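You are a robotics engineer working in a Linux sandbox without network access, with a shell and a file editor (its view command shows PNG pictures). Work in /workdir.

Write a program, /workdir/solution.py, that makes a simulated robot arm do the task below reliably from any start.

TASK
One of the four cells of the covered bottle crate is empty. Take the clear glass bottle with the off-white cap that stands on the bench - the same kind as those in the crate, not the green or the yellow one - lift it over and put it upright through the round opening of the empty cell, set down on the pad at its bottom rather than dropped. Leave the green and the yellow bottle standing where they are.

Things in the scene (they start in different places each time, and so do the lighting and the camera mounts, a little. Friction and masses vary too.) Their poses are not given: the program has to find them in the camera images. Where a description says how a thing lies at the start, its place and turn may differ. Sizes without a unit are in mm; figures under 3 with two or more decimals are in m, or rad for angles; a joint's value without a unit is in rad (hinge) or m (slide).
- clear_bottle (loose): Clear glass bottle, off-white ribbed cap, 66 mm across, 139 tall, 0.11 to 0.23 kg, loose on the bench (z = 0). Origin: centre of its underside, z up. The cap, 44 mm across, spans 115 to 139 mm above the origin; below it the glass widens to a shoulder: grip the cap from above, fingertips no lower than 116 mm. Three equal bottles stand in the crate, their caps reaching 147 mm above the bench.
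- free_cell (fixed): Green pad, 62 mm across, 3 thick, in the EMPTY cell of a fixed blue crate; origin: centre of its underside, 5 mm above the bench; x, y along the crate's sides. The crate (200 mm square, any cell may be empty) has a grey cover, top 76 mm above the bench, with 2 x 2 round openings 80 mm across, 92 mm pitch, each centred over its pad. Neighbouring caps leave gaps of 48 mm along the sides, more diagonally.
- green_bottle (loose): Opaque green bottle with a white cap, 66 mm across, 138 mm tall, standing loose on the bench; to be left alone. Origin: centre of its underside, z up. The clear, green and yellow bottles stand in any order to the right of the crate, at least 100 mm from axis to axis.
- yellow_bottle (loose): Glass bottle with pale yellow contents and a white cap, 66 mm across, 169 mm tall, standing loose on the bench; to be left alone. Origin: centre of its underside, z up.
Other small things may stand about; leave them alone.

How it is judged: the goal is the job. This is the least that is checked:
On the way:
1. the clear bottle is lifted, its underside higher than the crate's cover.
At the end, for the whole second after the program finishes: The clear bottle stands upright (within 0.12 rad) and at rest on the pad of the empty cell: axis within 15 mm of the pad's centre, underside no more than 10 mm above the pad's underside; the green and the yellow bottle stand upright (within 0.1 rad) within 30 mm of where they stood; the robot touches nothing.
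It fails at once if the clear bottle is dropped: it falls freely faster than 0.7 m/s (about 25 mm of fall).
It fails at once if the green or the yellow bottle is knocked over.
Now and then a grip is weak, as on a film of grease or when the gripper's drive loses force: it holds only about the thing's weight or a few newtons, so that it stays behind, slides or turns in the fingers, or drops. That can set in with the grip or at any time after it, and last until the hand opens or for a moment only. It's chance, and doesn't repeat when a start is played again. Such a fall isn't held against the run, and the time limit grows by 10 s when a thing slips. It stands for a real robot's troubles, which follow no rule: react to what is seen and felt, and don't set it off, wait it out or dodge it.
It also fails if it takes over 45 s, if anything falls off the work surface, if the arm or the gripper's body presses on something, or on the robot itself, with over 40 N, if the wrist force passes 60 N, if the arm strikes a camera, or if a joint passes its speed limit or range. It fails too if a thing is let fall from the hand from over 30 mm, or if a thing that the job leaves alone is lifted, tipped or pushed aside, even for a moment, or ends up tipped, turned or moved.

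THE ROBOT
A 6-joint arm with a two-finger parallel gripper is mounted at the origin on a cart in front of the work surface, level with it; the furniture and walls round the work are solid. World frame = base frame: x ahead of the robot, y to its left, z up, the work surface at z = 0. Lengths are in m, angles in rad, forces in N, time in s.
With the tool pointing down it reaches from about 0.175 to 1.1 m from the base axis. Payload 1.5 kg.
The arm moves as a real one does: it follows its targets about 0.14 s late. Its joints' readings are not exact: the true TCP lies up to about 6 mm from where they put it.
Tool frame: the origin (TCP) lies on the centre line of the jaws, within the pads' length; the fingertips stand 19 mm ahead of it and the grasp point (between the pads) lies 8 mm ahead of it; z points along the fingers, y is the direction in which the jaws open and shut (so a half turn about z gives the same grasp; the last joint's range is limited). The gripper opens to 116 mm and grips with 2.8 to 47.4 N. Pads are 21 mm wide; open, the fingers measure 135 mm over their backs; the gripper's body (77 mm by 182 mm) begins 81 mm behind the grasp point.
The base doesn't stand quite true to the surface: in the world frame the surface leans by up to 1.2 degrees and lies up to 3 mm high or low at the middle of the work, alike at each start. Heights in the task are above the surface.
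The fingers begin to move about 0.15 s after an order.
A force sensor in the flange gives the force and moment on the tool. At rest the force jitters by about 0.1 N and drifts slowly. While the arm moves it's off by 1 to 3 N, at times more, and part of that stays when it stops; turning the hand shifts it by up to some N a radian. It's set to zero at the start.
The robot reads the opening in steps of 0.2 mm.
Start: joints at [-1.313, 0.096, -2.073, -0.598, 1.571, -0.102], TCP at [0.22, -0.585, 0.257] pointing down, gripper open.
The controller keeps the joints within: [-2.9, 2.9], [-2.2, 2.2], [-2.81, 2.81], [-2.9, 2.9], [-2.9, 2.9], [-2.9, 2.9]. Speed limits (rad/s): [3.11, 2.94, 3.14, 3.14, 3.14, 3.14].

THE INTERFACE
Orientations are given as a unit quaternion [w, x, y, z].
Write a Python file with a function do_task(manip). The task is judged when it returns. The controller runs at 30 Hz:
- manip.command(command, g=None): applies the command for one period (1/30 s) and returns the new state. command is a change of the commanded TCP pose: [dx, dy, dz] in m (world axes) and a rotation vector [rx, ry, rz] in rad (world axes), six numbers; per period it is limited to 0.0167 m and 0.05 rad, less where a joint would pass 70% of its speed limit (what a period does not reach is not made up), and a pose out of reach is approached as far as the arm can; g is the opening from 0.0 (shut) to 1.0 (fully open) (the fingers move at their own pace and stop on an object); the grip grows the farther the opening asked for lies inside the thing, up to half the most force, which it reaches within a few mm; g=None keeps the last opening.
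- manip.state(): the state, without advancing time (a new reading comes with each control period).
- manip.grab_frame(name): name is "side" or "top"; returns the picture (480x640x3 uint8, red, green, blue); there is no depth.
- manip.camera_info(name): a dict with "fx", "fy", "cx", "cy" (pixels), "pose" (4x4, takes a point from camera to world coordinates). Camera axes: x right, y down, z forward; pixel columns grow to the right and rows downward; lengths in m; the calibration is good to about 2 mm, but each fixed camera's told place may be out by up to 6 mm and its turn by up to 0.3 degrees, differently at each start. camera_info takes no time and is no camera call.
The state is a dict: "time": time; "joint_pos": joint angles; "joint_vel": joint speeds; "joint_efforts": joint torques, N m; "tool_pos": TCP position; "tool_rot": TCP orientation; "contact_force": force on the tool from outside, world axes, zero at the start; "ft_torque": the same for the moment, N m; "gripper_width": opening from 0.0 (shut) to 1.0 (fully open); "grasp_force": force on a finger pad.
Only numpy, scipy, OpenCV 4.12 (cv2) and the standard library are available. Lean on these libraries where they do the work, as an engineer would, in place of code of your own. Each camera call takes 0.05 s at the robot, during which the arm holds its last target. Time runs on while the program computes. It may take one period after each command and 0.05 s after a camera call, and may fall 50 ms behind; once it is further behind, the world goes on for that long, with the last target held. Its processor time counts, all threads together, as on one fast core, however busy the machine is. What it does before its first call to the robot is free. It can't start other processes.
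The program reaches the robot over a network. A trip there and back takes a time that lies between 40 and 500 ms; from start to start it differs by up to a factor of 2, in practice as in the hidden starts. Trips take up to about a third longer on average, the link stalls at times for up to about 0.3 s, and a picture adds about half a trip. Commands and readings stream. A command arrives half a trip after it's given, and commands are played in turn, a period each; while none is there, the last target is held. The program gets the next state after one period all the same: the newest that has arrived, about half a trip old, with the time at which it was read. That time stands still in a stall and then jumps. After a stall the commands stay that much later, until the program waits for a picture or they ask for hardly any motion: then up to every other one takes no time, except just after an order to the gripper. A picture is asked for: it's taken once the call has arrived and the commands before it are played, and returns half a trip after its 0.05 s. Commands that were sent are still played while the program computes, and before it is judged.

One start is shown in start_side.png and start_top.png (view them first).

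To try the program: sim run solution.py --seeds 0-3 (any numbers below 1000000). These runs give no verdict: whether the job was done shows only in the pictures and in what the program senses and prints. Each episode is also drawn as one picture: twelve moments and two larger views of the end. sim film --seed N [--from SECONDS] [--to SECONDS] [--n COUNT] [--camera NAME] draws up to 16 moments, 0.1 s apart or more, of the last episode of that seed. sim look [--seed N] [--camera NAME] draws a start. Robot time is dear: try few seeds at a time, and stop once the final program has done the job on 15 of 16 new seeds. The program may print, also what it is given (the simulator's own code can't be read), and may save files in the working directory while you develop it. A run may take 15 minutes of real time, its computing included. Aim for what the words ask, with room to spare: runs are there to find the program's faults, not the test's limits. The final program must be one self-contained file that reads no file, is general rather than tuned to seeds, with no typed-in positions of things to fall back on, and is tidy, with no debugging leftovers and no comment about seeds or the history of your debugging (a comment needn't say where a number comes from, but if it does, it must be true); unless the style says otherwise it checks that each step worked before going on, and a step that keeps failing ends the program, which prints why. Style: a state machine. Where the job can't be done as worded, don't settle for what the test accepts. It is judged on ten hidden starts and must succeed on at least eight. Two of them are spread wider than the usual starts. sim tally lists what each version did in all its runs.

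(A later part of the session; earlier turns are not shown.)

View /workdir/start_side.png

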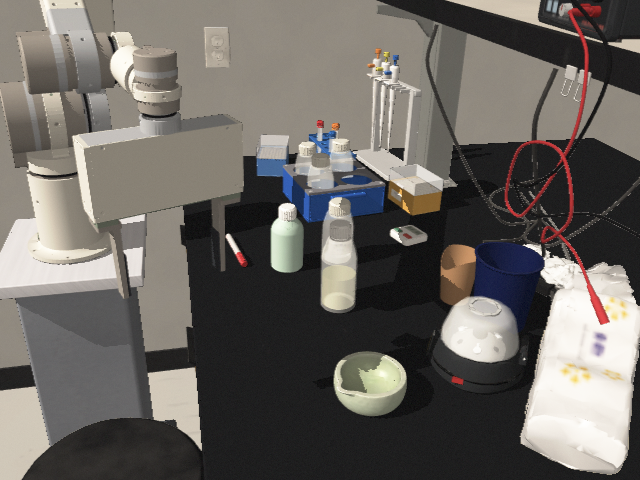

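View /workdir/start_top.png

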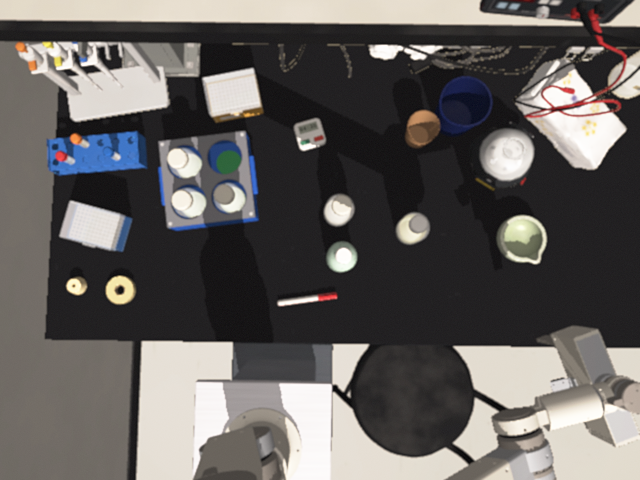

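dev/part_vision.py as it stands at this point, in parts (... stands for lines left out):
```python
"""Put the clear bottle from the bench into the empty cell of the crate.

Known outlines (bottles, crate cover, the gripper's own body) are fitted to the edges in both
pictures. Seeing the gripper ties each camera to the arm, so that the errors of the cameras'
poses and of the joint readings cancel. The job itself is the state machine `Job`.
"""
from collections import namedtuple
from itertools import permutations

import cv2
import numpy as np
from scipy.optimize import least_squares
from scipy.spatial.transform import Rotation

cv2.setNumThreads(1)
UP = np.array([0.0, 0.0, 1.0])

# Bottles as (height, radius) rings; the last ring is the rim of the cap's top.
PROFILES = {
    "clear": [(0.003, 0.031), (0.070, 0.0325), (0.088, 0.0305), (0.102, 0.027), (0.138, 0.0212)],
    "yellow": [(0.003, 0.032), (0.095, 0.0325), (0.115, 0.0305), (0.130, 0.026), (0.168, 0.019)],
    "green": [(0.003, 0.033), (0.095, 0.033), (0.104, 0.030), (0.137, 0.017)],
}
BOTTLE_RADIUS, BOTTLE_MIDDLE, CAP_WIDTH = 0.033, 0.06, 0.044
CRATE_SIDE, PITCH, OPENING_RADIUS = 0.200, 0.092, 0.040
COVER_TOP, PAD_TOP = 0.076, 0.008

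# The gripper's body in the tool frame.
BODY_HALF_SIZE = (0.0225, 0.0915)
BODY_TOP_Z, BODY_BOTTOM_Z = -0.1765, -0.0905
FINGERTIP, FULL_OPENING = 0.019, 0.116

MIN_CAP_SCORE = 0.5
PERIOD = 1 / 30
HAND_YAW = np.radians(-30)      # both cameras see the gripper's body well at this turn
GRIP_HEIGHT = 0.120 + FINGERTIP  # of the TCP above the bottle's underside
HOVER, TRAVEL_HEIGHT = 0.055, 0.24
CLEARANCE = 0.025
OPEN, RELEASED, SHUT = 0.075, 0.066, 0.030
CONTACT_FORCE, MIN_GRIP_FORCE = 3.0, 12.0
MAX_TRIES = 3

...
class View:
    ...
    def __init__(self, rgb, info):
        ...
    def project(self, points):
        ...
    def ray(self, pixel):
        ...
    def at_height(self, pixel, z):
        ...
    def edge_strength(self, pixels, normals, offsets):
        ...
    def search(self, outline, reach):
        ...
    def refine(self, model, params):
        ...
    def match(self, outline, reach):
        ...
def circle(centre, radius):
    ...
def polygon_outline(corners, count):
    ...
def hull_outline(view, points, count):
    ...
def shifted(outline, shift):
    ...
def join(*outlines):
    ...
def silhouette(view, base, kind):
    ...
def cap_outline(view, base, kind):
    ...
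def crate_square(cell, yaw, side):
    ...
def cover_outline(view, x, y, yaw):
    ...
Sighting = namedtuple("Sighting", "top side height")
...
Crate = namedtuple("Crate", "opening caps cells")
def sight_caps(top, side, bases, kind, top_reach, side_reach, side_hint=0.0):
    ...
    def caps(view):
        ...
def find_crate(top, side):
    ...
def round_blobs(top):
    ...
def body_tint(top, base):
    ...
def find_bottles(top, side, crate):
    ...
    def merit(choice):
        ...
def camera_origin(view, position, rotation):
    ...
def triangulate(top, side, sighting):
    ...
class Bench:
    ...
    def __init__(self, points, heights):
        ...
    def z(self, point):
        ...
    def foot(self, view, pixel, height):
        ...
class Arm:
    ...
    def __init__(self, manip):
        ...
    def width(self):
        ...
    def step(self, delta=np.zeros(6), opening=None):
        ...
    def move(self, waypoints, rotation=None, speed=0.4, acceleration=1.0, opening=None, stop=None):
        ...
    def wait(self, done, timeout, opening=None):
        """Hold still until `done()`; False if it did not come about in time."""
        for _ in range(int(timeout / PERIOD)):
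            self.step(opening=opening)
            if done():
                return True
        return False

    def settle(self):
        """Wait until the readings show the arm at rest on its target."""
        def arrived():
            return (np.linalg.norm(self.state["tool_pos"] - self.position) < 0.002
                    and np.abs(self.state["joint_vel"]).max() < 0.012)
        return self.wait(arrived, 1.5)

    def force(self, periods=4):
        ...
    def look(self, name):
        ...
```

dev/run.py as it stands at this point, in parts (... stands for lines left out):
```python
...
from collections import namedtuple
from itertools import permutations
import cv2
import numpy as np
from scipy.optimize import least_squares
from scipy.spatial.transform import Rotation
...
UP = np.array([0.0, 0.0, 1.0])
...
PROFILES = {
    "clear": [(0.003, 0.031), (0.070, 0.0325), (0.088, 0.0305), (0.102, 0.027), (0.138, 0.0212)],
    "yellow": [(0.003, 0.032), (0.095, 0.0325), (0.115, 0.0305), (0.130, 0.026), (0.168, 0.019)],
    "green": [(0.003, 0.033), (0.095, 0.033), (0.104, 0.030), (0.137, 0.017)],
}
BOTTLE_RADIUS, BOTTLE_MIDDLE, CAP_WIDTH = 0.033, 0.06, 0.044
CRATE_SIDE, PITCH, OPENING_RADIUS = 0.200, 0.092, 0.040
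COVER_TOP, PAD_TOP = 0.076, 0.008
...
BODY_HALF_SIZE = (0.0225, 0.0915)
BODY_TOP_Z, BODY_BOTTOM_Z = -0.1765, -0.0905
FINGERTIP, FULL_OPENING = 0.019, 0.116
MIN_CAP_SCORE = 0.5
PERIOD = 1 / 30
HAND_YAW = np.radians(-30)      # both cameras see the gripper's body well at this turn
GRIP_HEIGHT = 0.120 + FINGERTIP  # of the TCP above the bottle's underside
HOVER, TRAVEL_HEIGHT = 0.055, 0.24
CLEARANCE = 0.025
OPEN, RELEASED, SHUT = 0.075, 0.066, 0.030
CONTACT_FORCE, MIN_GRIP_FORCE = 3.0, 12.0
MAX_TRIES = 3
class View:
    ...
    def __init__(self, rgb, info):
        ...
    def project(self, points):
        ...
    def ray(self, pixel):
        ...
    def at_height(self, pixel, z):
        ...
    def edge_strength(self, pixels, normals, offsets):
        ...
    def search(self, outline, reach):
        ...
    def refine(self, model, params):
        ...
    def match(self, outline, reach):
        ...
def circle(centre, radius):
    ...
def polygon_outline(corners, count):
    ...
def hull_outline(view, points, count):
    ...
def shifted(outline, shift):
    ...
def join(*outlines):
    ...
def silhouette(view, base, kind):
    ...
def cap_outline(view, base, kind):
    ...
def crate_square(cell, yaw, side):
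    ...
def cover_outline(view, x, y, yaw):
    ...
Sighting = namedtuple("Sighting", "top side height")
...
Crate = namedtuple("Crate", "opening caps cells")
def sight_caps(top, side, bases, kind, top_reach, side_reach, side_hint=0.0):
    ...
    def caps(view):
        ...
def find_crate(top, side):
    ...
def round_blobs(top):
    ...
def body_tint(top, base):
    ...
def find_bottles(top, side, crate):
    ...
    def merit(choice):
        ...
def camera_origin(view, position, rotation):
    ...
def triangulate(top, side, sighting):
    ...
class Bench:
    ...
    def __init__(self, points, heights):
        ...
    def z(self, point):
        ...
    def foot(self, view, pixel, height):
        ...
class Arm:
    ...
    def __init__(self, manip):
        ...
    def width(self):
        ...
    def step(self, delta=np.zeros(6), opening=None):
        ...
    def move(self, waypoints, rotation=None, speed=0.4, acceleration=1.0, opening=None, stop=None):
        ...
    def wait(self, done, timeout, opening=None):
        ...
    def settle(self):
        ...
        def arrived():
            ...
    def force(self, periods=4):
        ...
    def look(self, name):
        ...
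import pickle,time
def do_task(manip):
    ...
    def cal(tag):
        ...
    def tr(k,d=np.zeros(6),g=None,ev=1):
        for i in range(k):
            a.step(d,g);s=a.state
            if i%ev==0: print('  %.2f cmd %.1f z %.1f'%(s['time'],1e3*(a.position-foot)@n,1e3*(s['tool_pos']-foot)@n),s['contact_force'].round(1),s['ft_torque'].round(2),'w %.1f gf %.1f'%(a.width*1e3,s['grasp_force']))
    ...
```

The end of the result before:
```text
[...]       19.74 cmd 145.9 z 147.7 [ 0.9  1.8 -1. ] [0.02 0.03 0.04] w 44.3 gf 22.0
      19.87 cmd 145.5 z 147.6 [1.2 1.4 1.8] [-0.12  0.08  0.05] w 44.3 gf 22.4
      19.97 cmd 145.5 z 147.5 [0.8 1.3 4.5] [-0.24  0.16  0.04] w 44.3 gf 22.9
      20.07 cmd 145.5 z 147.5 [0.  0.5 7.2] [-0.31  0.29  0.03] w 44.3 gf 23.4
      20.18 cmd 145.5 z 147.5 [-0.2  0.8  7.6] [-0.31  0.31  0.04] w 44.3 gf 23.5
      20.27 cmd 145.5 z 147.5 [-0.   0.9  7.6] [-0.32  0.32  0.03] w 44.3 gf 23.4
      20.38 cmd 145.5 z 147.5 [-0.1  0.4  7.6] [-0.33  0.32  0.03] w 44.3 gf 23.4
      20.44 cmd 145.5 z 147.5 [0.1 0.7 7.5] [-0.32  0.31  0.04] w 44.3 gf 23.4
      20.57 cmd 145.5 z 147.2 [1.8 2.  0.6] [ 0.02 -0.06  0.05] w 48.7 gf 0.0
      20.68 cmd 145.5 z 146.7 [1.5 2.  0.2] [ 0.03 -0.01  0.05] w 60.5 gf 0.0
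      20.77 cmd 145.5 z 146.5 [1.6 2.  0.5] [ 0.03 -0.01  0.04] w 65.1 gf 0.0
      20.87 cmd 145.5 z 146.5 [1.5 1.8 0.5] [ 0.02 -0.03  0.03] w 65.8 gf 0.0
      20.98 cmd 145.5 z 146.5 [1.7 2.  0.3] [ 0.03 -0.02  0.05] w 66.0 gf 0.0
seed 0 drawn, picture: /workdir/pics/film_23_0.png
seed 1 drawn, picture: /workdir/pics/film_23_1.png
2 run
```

```bash
cd /workdir; cat > dev/t5.py <<'E'
import sys,pickle,glob; sys.path.insert(0,'dev')
from part_vision import *
np.set_printoptions(precision=1,suppress=True,linewidth=200)
def m(ims,c): return np.vstack([np.hstack(ims[i:i+c]) for i in range(0,len(ims),c)])
def crop(v,c,k,n,outs):
    c=np.round(c)-np.array(n)/k/2
    im=cv2.warpAffine(v.rgb[...,::-1],np.array([[k,0,-c[0]*k],[0,k,-c[1]*k]],float),n,flags=cv2.INTER_CUBIC)
    for o in outs:
        for q in (o-c)*k: cv2.circle(im,tuple(q.round().astype(int).tolist()),1,(0,0,255),-1)
    return im
A=[];B=[]
for f in sorted(glob.glob('g/e*.pkl')):
  r=pickle.load(open(f,'rb'))
  for tag in('pick','place'):
    vs,P,Q=r[tag];Q=Rotation.from_quat(Q)
    for j,L in enumerate((A,B)):
        v=View(*vs[j]);v.origin=camera_origin(v,P,Q);hx,hy=BODY_HALF_SIZE
        lid,bot=(P+Q.apply([[-hx,-hy,z],[hx,-hy,z],[hx,hy,z],[-hx,hy,z]]) for z in(BODY_TOP_Z,BODY_BOTTOM_Z))
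        w=.0375 if tag=='pick' else .022
        tips=v.project(P+Q.apply([[x,y,.019] for x in(-.0105,.0105) for y in(-w,w,-w-.007,w+.007)]))
        L.append(crop(v,v.project(P+Q.apply([0,0,-.17 if j==0 else -.06])),(3.5,5)[j],((490,490),(490,950))[j],[hull_outline(v,lid,60)[0],hull_outline(v,np.vstack([lid,bot]),90)[0],tips]))
cv2.imwrite('pics/a.png',np.vstack([np.hstack(A),np.hstack(B)]))
E
python3 dev/t5.py
```

View /workdir/pics/a.png

View /workdir/pics/film_23_1.png

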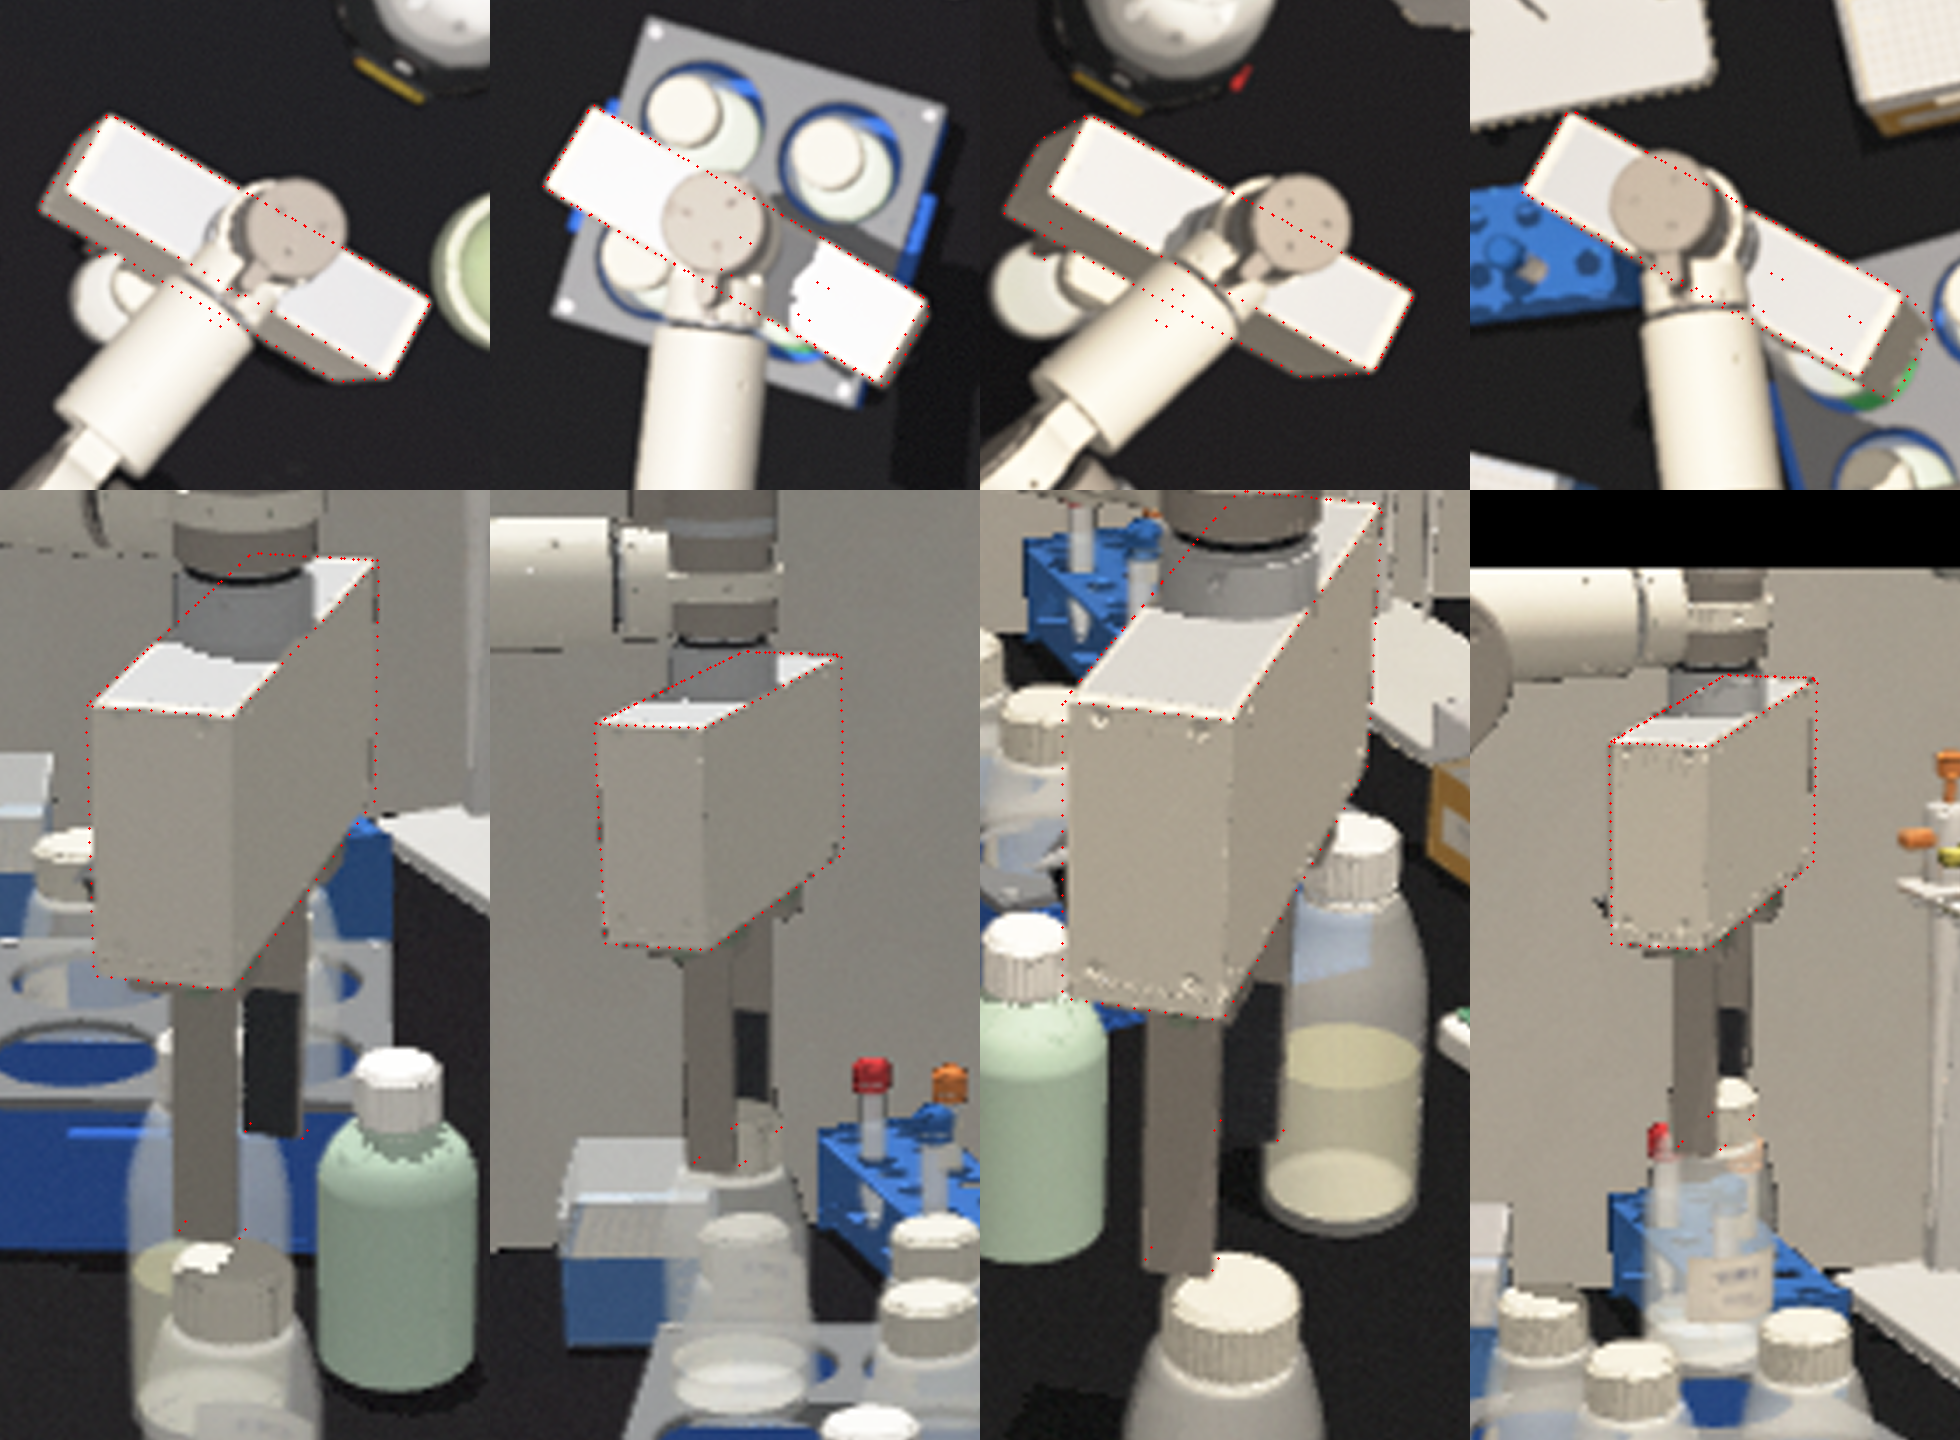

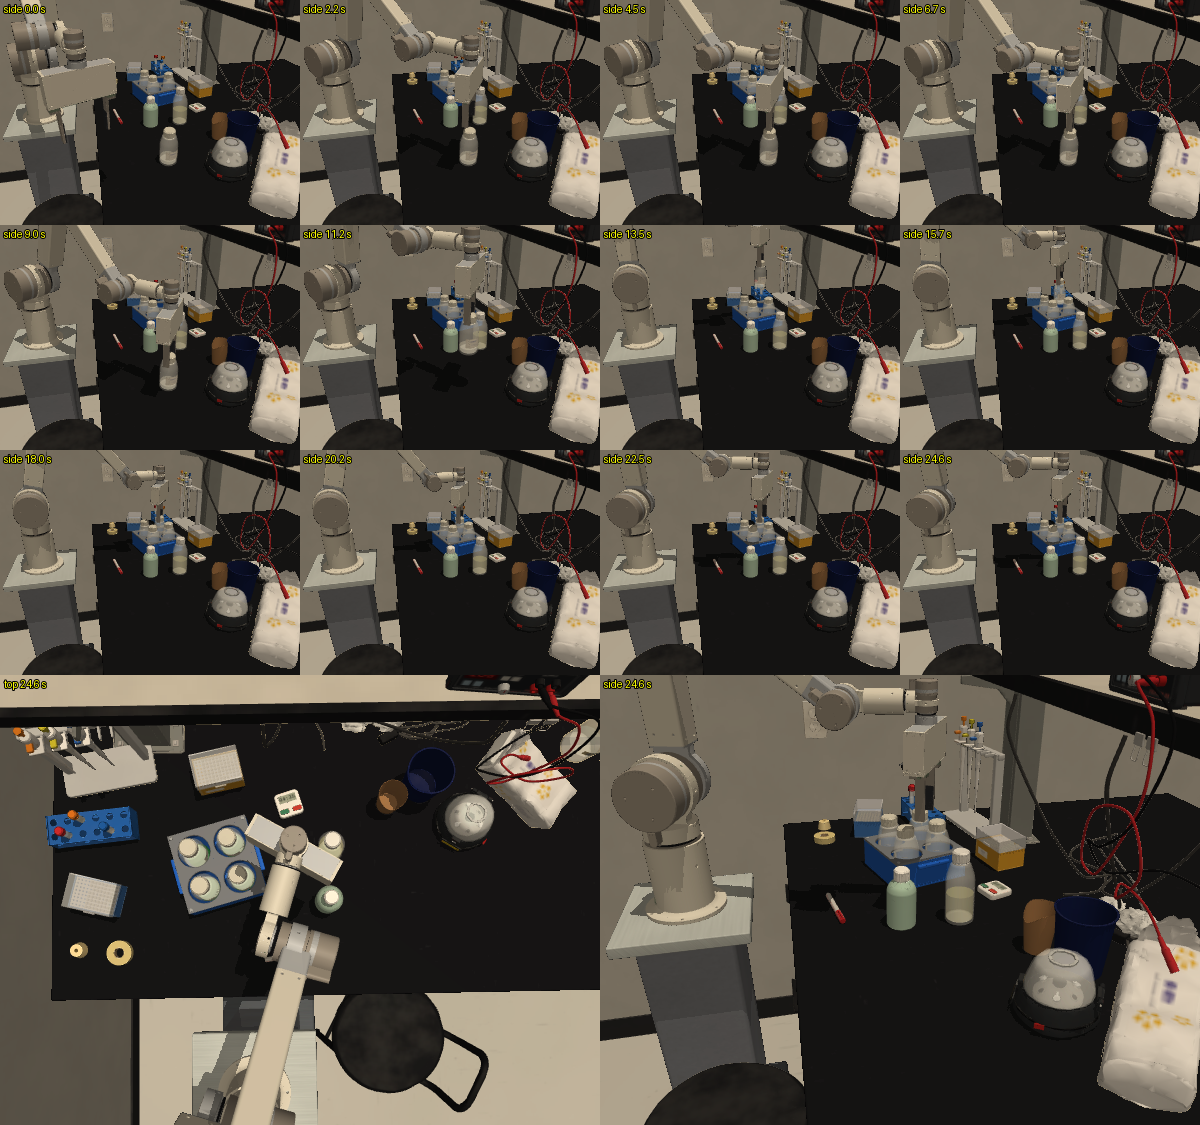

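```bash
cd /workdir; cat > dev/part_job.py <<'E'


# ---------------------------------------------------------------- the job

class GiveUp(Exception):
    """A step keeps failing, or there is no safe way on."""


def distance_to_segment(point, start, end):
    point, way = (point - start)[:2], (end - start)[:2]
    return np.linalg.norm(point - way * np.clip(point @ way / (way @ way), 0, 1))


class Job:
    """The state machine: each state is a method that returns the next one, or None when done."""

    def __init__(self, manip):
        self.arm = Arm(manip)
        self.home = self.arm.position
        self.failures = Counter()
        self.level_hand = Rotation.from_euler("xz", [np.pi, HAND_YAW])
        self.top = self.side = self.crate = self.bottles = self.bench = None
        self.bottle = self.cell = None  # feet on the bench, in the arm's coordinates
        self.grip_width = None

    def run(self):
        state = self.survey
        try:
            while state is not None:
                print(f"{self.arm.state['time']:5.1f} s  {state.__name__}")
                state = state()
            print("done: the bottle stands in the cell")
        except GiveUp as reason:
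            print(f"giving up: {reason}")

    def retry(self, trouble, state):
        print(f"         {trouble}")
        self.failures[trouble] += 1
        if self.failures[trouble] >= MAX_TRIES:
            raise GiveUp(f"{trouble} ({MAX_TRIES} times)")
        return state

    def above(self, foot, height):
        """The TCP position that has the held bottle's underside `height` above a point of the bench."""
        return foot + (height + GRIP_HEIGHT) * self.bench.normal

    def lost(self):
        return self.arm.width < CAP_WIDTH - 0.006

    def align_camera(self, name, view):
        """Correct the survey's view by where this camera sees the gripper now."""
        origin = camera_origin(self.arm.look(name), self.arm.position, self.arm.rotation)
        if origin is not None:
            view.origin = origin
        return origin is not None

    def lower(self, target, speed, resting):
        """Go down until something holds the hand up. Returns the change of force and moment then."""
        arm = self.arm

        def touching():
            return arm.state["contact_force"][2] - resting[2] > CONTACT_FORCE or self.lost()

        if arm.move([target], speed=speed, stop=touching):
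            arm.wait(lambda: touching() or arm.arrived(), 1.5)
        return arm.wrench() - resting if touching() else None

    # ---- states

    def survey(self):
        self.top, self.side = self.arm.look("top"), self.arm.look("side")
        self.crate = find_crate(self.top, self.side)
        if self.crate is None:
            return self.retry("no crate with an empty cell is seen", self.survey)
        self.bottles = find_bottles(self.top, self.side, self.crate)
        if self.bottles is None:
            return self.retry("the three bottles are not seen standing", self.survey)
        return self.approach

    def approach(self):
        cap = self.bottles["clear"]
        foot = self.top.at_height(cap.top, cap.height) * [1, 1, 0]
        self.arm.move([foot + TRAVEL_HEIGHT * UP, foot + (GRIP_HEIGHT + HOVER) * UP], self.level_hand, opening=OPEN)
        if not self.arm.settle():
            raise GiveUp("the arm does not reach the bottle")
        return self.locate

    def locate(self):
        if not (self.align_camera("top", self.top) and self.align_camera("side", self.side)):
            self.arm.move([self.arm.position + 0.02 * UP])
            self.arm.settle()
            return self.retry("the gripper is not seen above the bottle", self.locate)
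        sightings = [*self.bottles.values(), self.crate.caps]
        points = np.array([triangulate(self.top, self.side, sighting) for sighting in sightings])
        self.bench = Bench(points, [sighting.height for sighting in sightings])
        self.bottle = points[0] - sightings[0].height * self.bench.normal
        self.cell = self.bench.foot(self.top, self.crate.opening, COVER_TOP)
        return self.grasp

    def grasp(self):
        arm = self.arm
        resting = arm.wrench()
        upright = Rotation.from_rotvec(np.cross(UP, self.bench.normal)) * self.level_hand
        arm.move([self.above(self.bottle, 0.03)], upright, speed=0.15)
        if self.lower(self.above(self.bottle, 0), 0.05, resting) is not None:
            return self.retry("the fingers met the bottle on the way down", self.back_off)
        arm.wait(lambda: arm.state["grasp_force"] > MIN_GRIP_FORCE, 1.2, opening=SHUT)
        arm.wrench()
        if abs(arm.width - CAP_WIDTH) > 0.005:
            return self.retry("the fingers did not close on the cap", self.back_off)
        if arm.state["grasp_force"] < MIN_GRIP_FORCE:
            arm.open(OPEN)
            return self.retry("the grip is weak", self.grasp)
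        return self.carry

    def carry(self):
        in_the_way = [(foot, PAD_TOP + PROFILES["clear"][-1][0]) for foot in self.crate.cells[1:]]
        in_the_way += [(self.bench.foot(self.top, cap.top, cap.height), cap.height)
                       for kind, cap in self.bottles.items() if kind != "clear"]
        height = CLEARANCE + max([COVER_TOP] + [top for foot, top in in_the_way
                                                if distance_to_segment(foot, self.bottle, self.cell) < 0.085])
        path = [self.above(self.bottle, height), self.above(self.cell, height),
                self.above(self.cell, COVER_TOP + CLEARANCE)]
        self.arm.move(path, speed=0.2, acceleration=0.8, stop=self.lost)
        self.arm.settle()
        if self.lost():
            return self.retry("the bottle slipped out of the hand", self.back_off)
        return self.aim

    def aim(self):
        if not self.align_camera("top", self.top):
            print("         the gripper is not seen above the crate; keeping the earlier alignment")
        self.cell = self.bench.foot(self.top, self.crate.opening, COVER_TOP)
        return self.insert

    def insert(self):
        arm = self.arm
        resting = arm.wrench()
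        arm.move([self.above(self.cell, COVER_TOP + 0.015)], speed=0.08)
        push = self.lower(self.above(self.cell, COVER_TOP - 0.006), 0.025, resting)
        if self.lost():
            return self.retry("the bottle slipped out of the hand", self.back_off)
        if push is None:
            return self.set_down
        arm.move([self.above(self.cell, COVER_TOP + CLEARANCE)], speed=0.1)
        arm.settle()
        force, moment = push[:3], push[3:] + np.cross(SENSOR_HEIGHT * UP, push[:3])
        towards_rim = np.cross(force, moment) * [1, 1, 0]
        self.cell = self.cell - 0.005 * towards_rim / np.linalg.norm(towards_rim)
        return self.retry("the bottle met the cover", self.insert)

    def set_down(self):
        arm = self.arm
        resting = arm.wrench()
        push = self.lower(self.above(self.cell, PAD_TOP + 0.016), 0.06, resting)
        if push is None:
            push = self.lower(self.above(self.cell, PAD_TOP - 0.012), 0.012, resting)
        if self.lost():
            return self.retry("the bottle slipped out of the hand", self.back_off)
        height = (arm.state["tool_pos"] - self.above(self.cell, PAD_TOP)) @ self.bench.normal
        if push is None or height > 0.025:
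            arm.move([self.above(self.cell, COVER_TOP + CLEARANCE)], speed=0.1)
            arm.settle()
            return self.retry("the bottle does not come to stand on the pad", self.aim)
        arm.move([self.above(self.cell, PAD_TOP + height - 0.0005)], speed=0.03)
        return self.release

    def release(self):
        if not self.arm.open(RELEASED):
            return self.retry("the hand does not open", self.release)
        return self.withdraw

    def withdraw(self):
        raised = np.r_[self.arm.position[:2], TRAVEL_HEIGHT]
        self.arm.move([raised], speed=0.2)
        self.arm.move([raised + [0, -0.3, 0]])
        self.arm.settle()
        return self.check

    def check(self):
        return None

    def back_off(self):
        self.arm.open(OPEN)
        raised = np.r_[self.arm.position[:2], max(self.arm.position[2], TRAVEL_HEIGHT)]
        self.arm.move([raised], speed=0.2)
        self.arm.move([self.home], self.level_hand)
        self.arm.settle()
        return self.survey


def do_task(manip):
    Job(manip).run()
E
python3 - <<'E'
s=open('dev/part_vision.py').read()
s=s.replace("import namedtuple","import Counter, namedtuple")
s=s.replace("-0.1765, -0.0905","-0.1785, -0.0925").replace("GRIP_HEIGHT = 0.120","SENSOR_HEIGHT = 0.357\nGRIP_HEIGHT = 0.122").replace("(0.138, 0.0212)","(0.137, 0.0212)").replace("(0.168, 0.019)","(0.167, 0.019)").replace("(0.137, 0.017)","(0.136, 0.017)")
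a=s.index("    def settle(self)");b=s.index("    def look(")
s=s[:a]+'''    def arrived(self):
        return (np.linalg.norm(self.state["tool_pos"] - self.position) < 0.0025
                and np.abs(self.state["joint_vel"]).max() < 0.012)

    def settle(self):
        return self.wait(self.arrived, 2.0)

    def open(self, opening):
        return self.wait(lambda: self.width > opening - 0.003, 2.0, opening)

    def wrench(self):
        """The force and moment on the tool, averaged over a few periods of holding still."""
        readings = []
        for _ in range(4):
            self.step()
            readings.append(np.r_[self.state["contact_force"], self.state["ft_torque"]])
        return np.mean(readings, axis=0)

'''+s[b:]
open('dev/part_vision.py','w').write(s)
E
cat dev/part_vision.py dev/part_job.py > solution.py
cat > dev/wrap.py <<'E'

import pickle,time
np.set_printoptions(precision=1,suppress=True,linewidth=200)
class Rec:
    def __init__(s,m): s.m=m;s.log=[];s.pics=[]
    def state(s): return s.m.state()
    def camera_info(s,n): return s.m.camera_info(n)
    def command(s,c,g=None):
        r=s.m.command(c,g);s.log.append(r);return r
    def grab_frame(s,n):
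        f=s.m.grab_frame(n);s.pics.append((n,f,s.m.camera_info(n),s.job.arm.position,s.job.arm.rotation.as_quat(),s.m.state()['time']));return f
class Dev(Job):
    def grasp(self):
        a=self.arm;n=self.bench.normal
        print('   slope',self.bench.slope*1e3,'bottle',self.bottle*1e3,'cell',self.cell*1e3,'miss',1e3*(self.bottle-self.bench.foot(self.top,self.bottles['clear'].top,self.bottles['clear'].height)))
        if TOUCH:
            a.move([self.bottle+n*.175],Rotation.from_rotvec(np.cross(UP,n))*self.level_hand,opening=.01);a.wait(lambda:a.width<.012,2);a.settle();f=a.wrench()
            a.move([self.bottle+n*.15],speed=.01,stop=lambda:a.state['contact_force'][2]-f[2]>2)
            print('   TOUCH err %.1f'%(1e3*(a.state['tool_pos']-self.bottle)@n-158))
            a.move([self.bottle+n*.175]);a.open(OPEN)
        return Job.grasp(self)
    def carry(self):
        print('   w %.1f gf %.1f'%(self.arm.width*1e3,self.arm.state['grasp_force']));return Job.carry(self)
    def release(self):
        print('   pad h %.1f'%(1e3*(self.arm.state['tool_pos']-self.above(self.cell,PAD_TOP))@self.bench.normal));return Job.release(self)
def do_task(manip):
    r=Rec(manip);j=r.job=Dev(r);j.run()
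    try:
        v=j.arm.look('top');c=j.crate;foot=v.at_height(c.opening,COVER_TOP)*[1,1,0]+PAD_TOP*UP
        sh,s=v.match(cap_outline(v,foot,'clear'),5);print('   END off mm (x,y)',-sh[::-1]*2.1,round(s,2))
    finally:
        nm='/workdir/g/r%d.pkl'%(time.time_ns()//1000000%10**9);print('  ',nm);pickle.dump((r.log,r.pics),open(nm,'wb'))
E
(cat solution.py; echo TOUCH=True; cat dev/wrap.py) > dev/run.py; sim run dev/run.py --seeds 2-7
```

```text
seed 2: ran (42.79 s, 0.48 s of it while the program computed)
  peaks (forces smoothed over 0.04 s; joint_speed as a share of its limit): {'wrist_N': 39.85, 'joint_speed': 0.26}
  printed:
      0.0 s  survey
      0.0 s  approach
      3.5 s  locate
      3.5 s  grasp
       slope [ 4.9 -7.7] bottle [ 562.6 -185.3    4. ] cell [475.3 132.1   1.8] miss [-0.6  0.1 -0.7]
       TOUCH err 2.5
     10.9 s  carry
       w 42.6 gf 23.5
             the bottle slipped out of the hand
     12.2 s  back_off
     15.4 s  survey
     15.4 s  approach
     19.0 s  locate
     19.0 s  grasp
       slope [ 5.1 -7.4] bottle [ 562.  -178.9    3.7] cell [475.5 131.8   1.5] miss [-0.8  0.1 -0.6]
       TOUCH err 2.7
     26.6 s  carry
       w 42.4 gf 23.4
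     30.4 s  aim
     30.4 s  insert
     32.8 s  set_down
     37.8 s  release
       pad h -1.9
     38.6 s  withdraw
     41.1 s  check
    done: the bottle stands in the cell
       END off mm (x,y) [-0.5 -0.8] 1.0
       /workdir/g/r218347434.pkl
seed 3: ran (23.27 s, 0.23 s of it while the program computed)
  peaks (forces smoothed over 0.04 s; joint_speed as a share of its limit): {'wrist_N': 21.51, 'joint_speed': 0.26}
  printed:
      0.0 s  survey
      0.0 s  approach
      3.0 s  locate
      3.0 s  grasp
       slope [  2.5 -20.2] bottle [ 532.1 -138.8    3.2] cell [489.3 197.1  -3.7] miss [-1.   0.2  0.1]
       TOUCH err 2.5
      9.9 s  carry
       w 42.7 gf 23.5
     13.8 s  aim
     13.8 s  insert
     15.9 s  set_down
     18.8 s  release
       pad h 10.2
     19.3 s  withdraw
     21.7 s  check
    done: the bottle stands in the cell
       END off mm (x,y) [-4.9 -5.4] 0.98
       /workdir/g/r218324650.pkl
seed 4: ran (24.83 s, 0.23 s of it while the program computed)
  peaks (forces smoothed over 0.04 s; joint_speed as a share of its limit): {'wrist_N': 21.47, 'joint_speed': 0.22}
  printed:
      0.0 s  survey
      0.0 s  approach
      3.2 s  locate
      3.2 s  grasp
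       slope [  4.  -10.7] bottle [ 590.7 -275.3    5. ] cell [561.5  63.7   1.1] miss [-0.2  0.1  0.2]
       TOUCH err 3.1
     10.4 s  carry
       w 42.9 gf 23.6
     14.4 s  aim
     14.4 s  insert
     16.5 s  set_down
     20.2 s  release
       pad h -1.3
     20.7 s  withdraw
     23.2 s  check
    done: the bottle stands in the cell
       END off mm (x,y) [-1.6 -1.8] 0.9
       /workdir/g/r218329018.pkl
seed 5: ran (39.1 s, 0.44 s of it while the program computed)
  peaks (forces smoothed over 0.04 s; joint_speed as a share of its limit): {'wrist_N': 33.21, 'joint_speed': 0.24}
  printed:
      0.0 s  survey
      0.0 s  approach
      3.3 s  locate
      3.3 s  grasp
       slope [  2.6 -10.1] bottle [ 558.6 -379.5    6.7] cell [508.   49.    2.4] miss [-0.4  0.1 -0.2]
       TOUCH err 3.0
     10.3 s  carry
       w 42.9 gf 23.6
             the bottle slipped out of the hand
     11.5 s  back_off
     14.2 s  survey
     14.2 s  approach
     17.0 s  locate
     17.0 s  grasp
       slope [ 2.3 -9.9] bottle [ 556.1 -376.     7.2] cell [508.9  49.4   3. ] miss [-0.2  0.  -0.1]
       TOUCH err 2.3
     24.0 s  carry
       w 42.6 gf 23.6
     28.5 s  aim
     28.5 s  insert
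     30.5 s  set_down
     34.5 s  release
       pad h -1.2
     35.0 s  withdraw
     37.5 s  check
    done: the bottle stands in the cell
       END off mm (x,y) [-3.   1.1] 0.95
       /workdir/g/r218340420.pkl
seed 6: ran (23.23 s, 0.22 s of it while the program computed)
  peaks (forces smoothed over 0.04 s; joint_speed as a share of its limit): {'wrist_N': 34.25, 'joint_speed': 0.23}
  printed:
      0.0 s  survey
      0.0 s  approach
      3.0 s  locate
      3.0 s  grasp
       slope [  0.2 -13.4] bottle [ 557.  -254.4    4.9] cell [533.7  32.7   1.3] miss [ 0.5 -0.2 -0.3]
       TOUCH err 2.5
      9.8 s  carry
       w 42.9 gf 23.7
     12.5 s  aim
     12.5 s  insert
     14.4 s  set_down
     18.6 s  release
       pad h 0.3
     19.1 s  withdraw
     21.7 s  check
    done: the bottle stands in the cell
       END off mm (x,y) [-1.5  0. ] 0.95
       /workdir/g/r218348250.pkl
seed 7: ran (24.51 s, 0.23 s of it while the program computed)
  peaks (forces smoothed over 0.04 s; joint_speed as a share of its limit): {'wrist_N': 22.41, 'joint_speed': 0.23}
  printed:
      0.0 s  survey
      0.0 s  approach
      2.5 s  locate
      2.5 s  grasp
       slope [  1.1 -12. ] bottle [ 420.6 -419.7    5.9] cell [541.2 112.1  -0.2] miss [-0.2 -0.  -0.1]
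       TOUCH err 3.2
      9.2 s  carry
       w 42.6 gf 23.7
     14.2 s  aim
     14.2 s  insert
     16.2 s  set_down
     19.9 s  release
       pad h 0.2
     20.4 s  withdraw
     23.0 s  check
    done: the bottle stands in the cell
       END off mm (x,y) [ 1.2 -0.4] 0.95
       /workdir/g/r218352716.pkl
seed 2 drawn, picture: /workdir/pics/film_29_2.png
seed 3 drawn, picture: /workdir/pics/film_29_3.png
seed 4 drawn, picture: /workdir/pics/film_29_4.png
seed 5 drawn, picture: /workdir/pics/film_29_5.png
seed 6 drawn, picture: /workdir/pics/film_29_6.png
seed 7 drawn, picture: /workdir/pics/film_29_7.png
6 run
```

```bash
cd /workdir; cat > dev/plot.py <<'E'
import sys,pickle,cv2,numpy as np
rows=[]
for a in sys.argv[1:]:
    f,t0,t1=a.split(':');t0=float(t0);t1=float(t1)
    L=[s for s in pickle.load(open(f'g/r{f}.pkl','rb'))[0] if t0<=s['time']<=t1]
    im=np.full((330,1800,3),255,np.uint8);t=np.array([s['time'] for s in L]);X=(t-t0)/(t1-t0)*1800
    for k in range(-5,35,5): cv2.line(im,(0,270-8*k),(1800,270-8*k),(225,)*3);cv2.putText(im,str(k),(0,270-8*k),0,.4,(0,0,0))
    for k in np.arange(np.ceil(t0),t1): x=int((k-t0)/(t1-t0)*1800);cv2.line(im,(x,0),(x,330),(225,)*3);cv2.putText(im,str(k),(x,325),0,.4,(0,0,0))
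    for j,(n,c,fn) in enumerate((('fz',(0,0,255),lambda s:s['contact_force'][2]),('grip',(0,150,0),lambda s:s['grasp_force']),('w-30',(255,0,0),lambda s:s['gripper_width']*116-30),('z cm-13',(0,0,0),lambda s:s['tool_pos'][2]*100-13),('fx',(200,0,200),lambda s:s['contact_force'][0]),('fy',(0,170,255),lambda s:s['contact_force'][1]))):
        cv2.polylines(im,[np.c_[X,270-8*np.array([fn(s) for s in L])].astype(np.int32)],False,c,1,cv2.LINE_AA);cv2.putText(im,n,(50+80*j,15),0,.5,c)
    rows.append(im)
cv2.imwrite('pics/a.png',np.vstack(rows))
E
python3 dev/plot.py 218347434:9:14 218347434:25:39 218324650:8:20 218340420:9:13 218348250:8:20
```

View /workdir/pics/a.png

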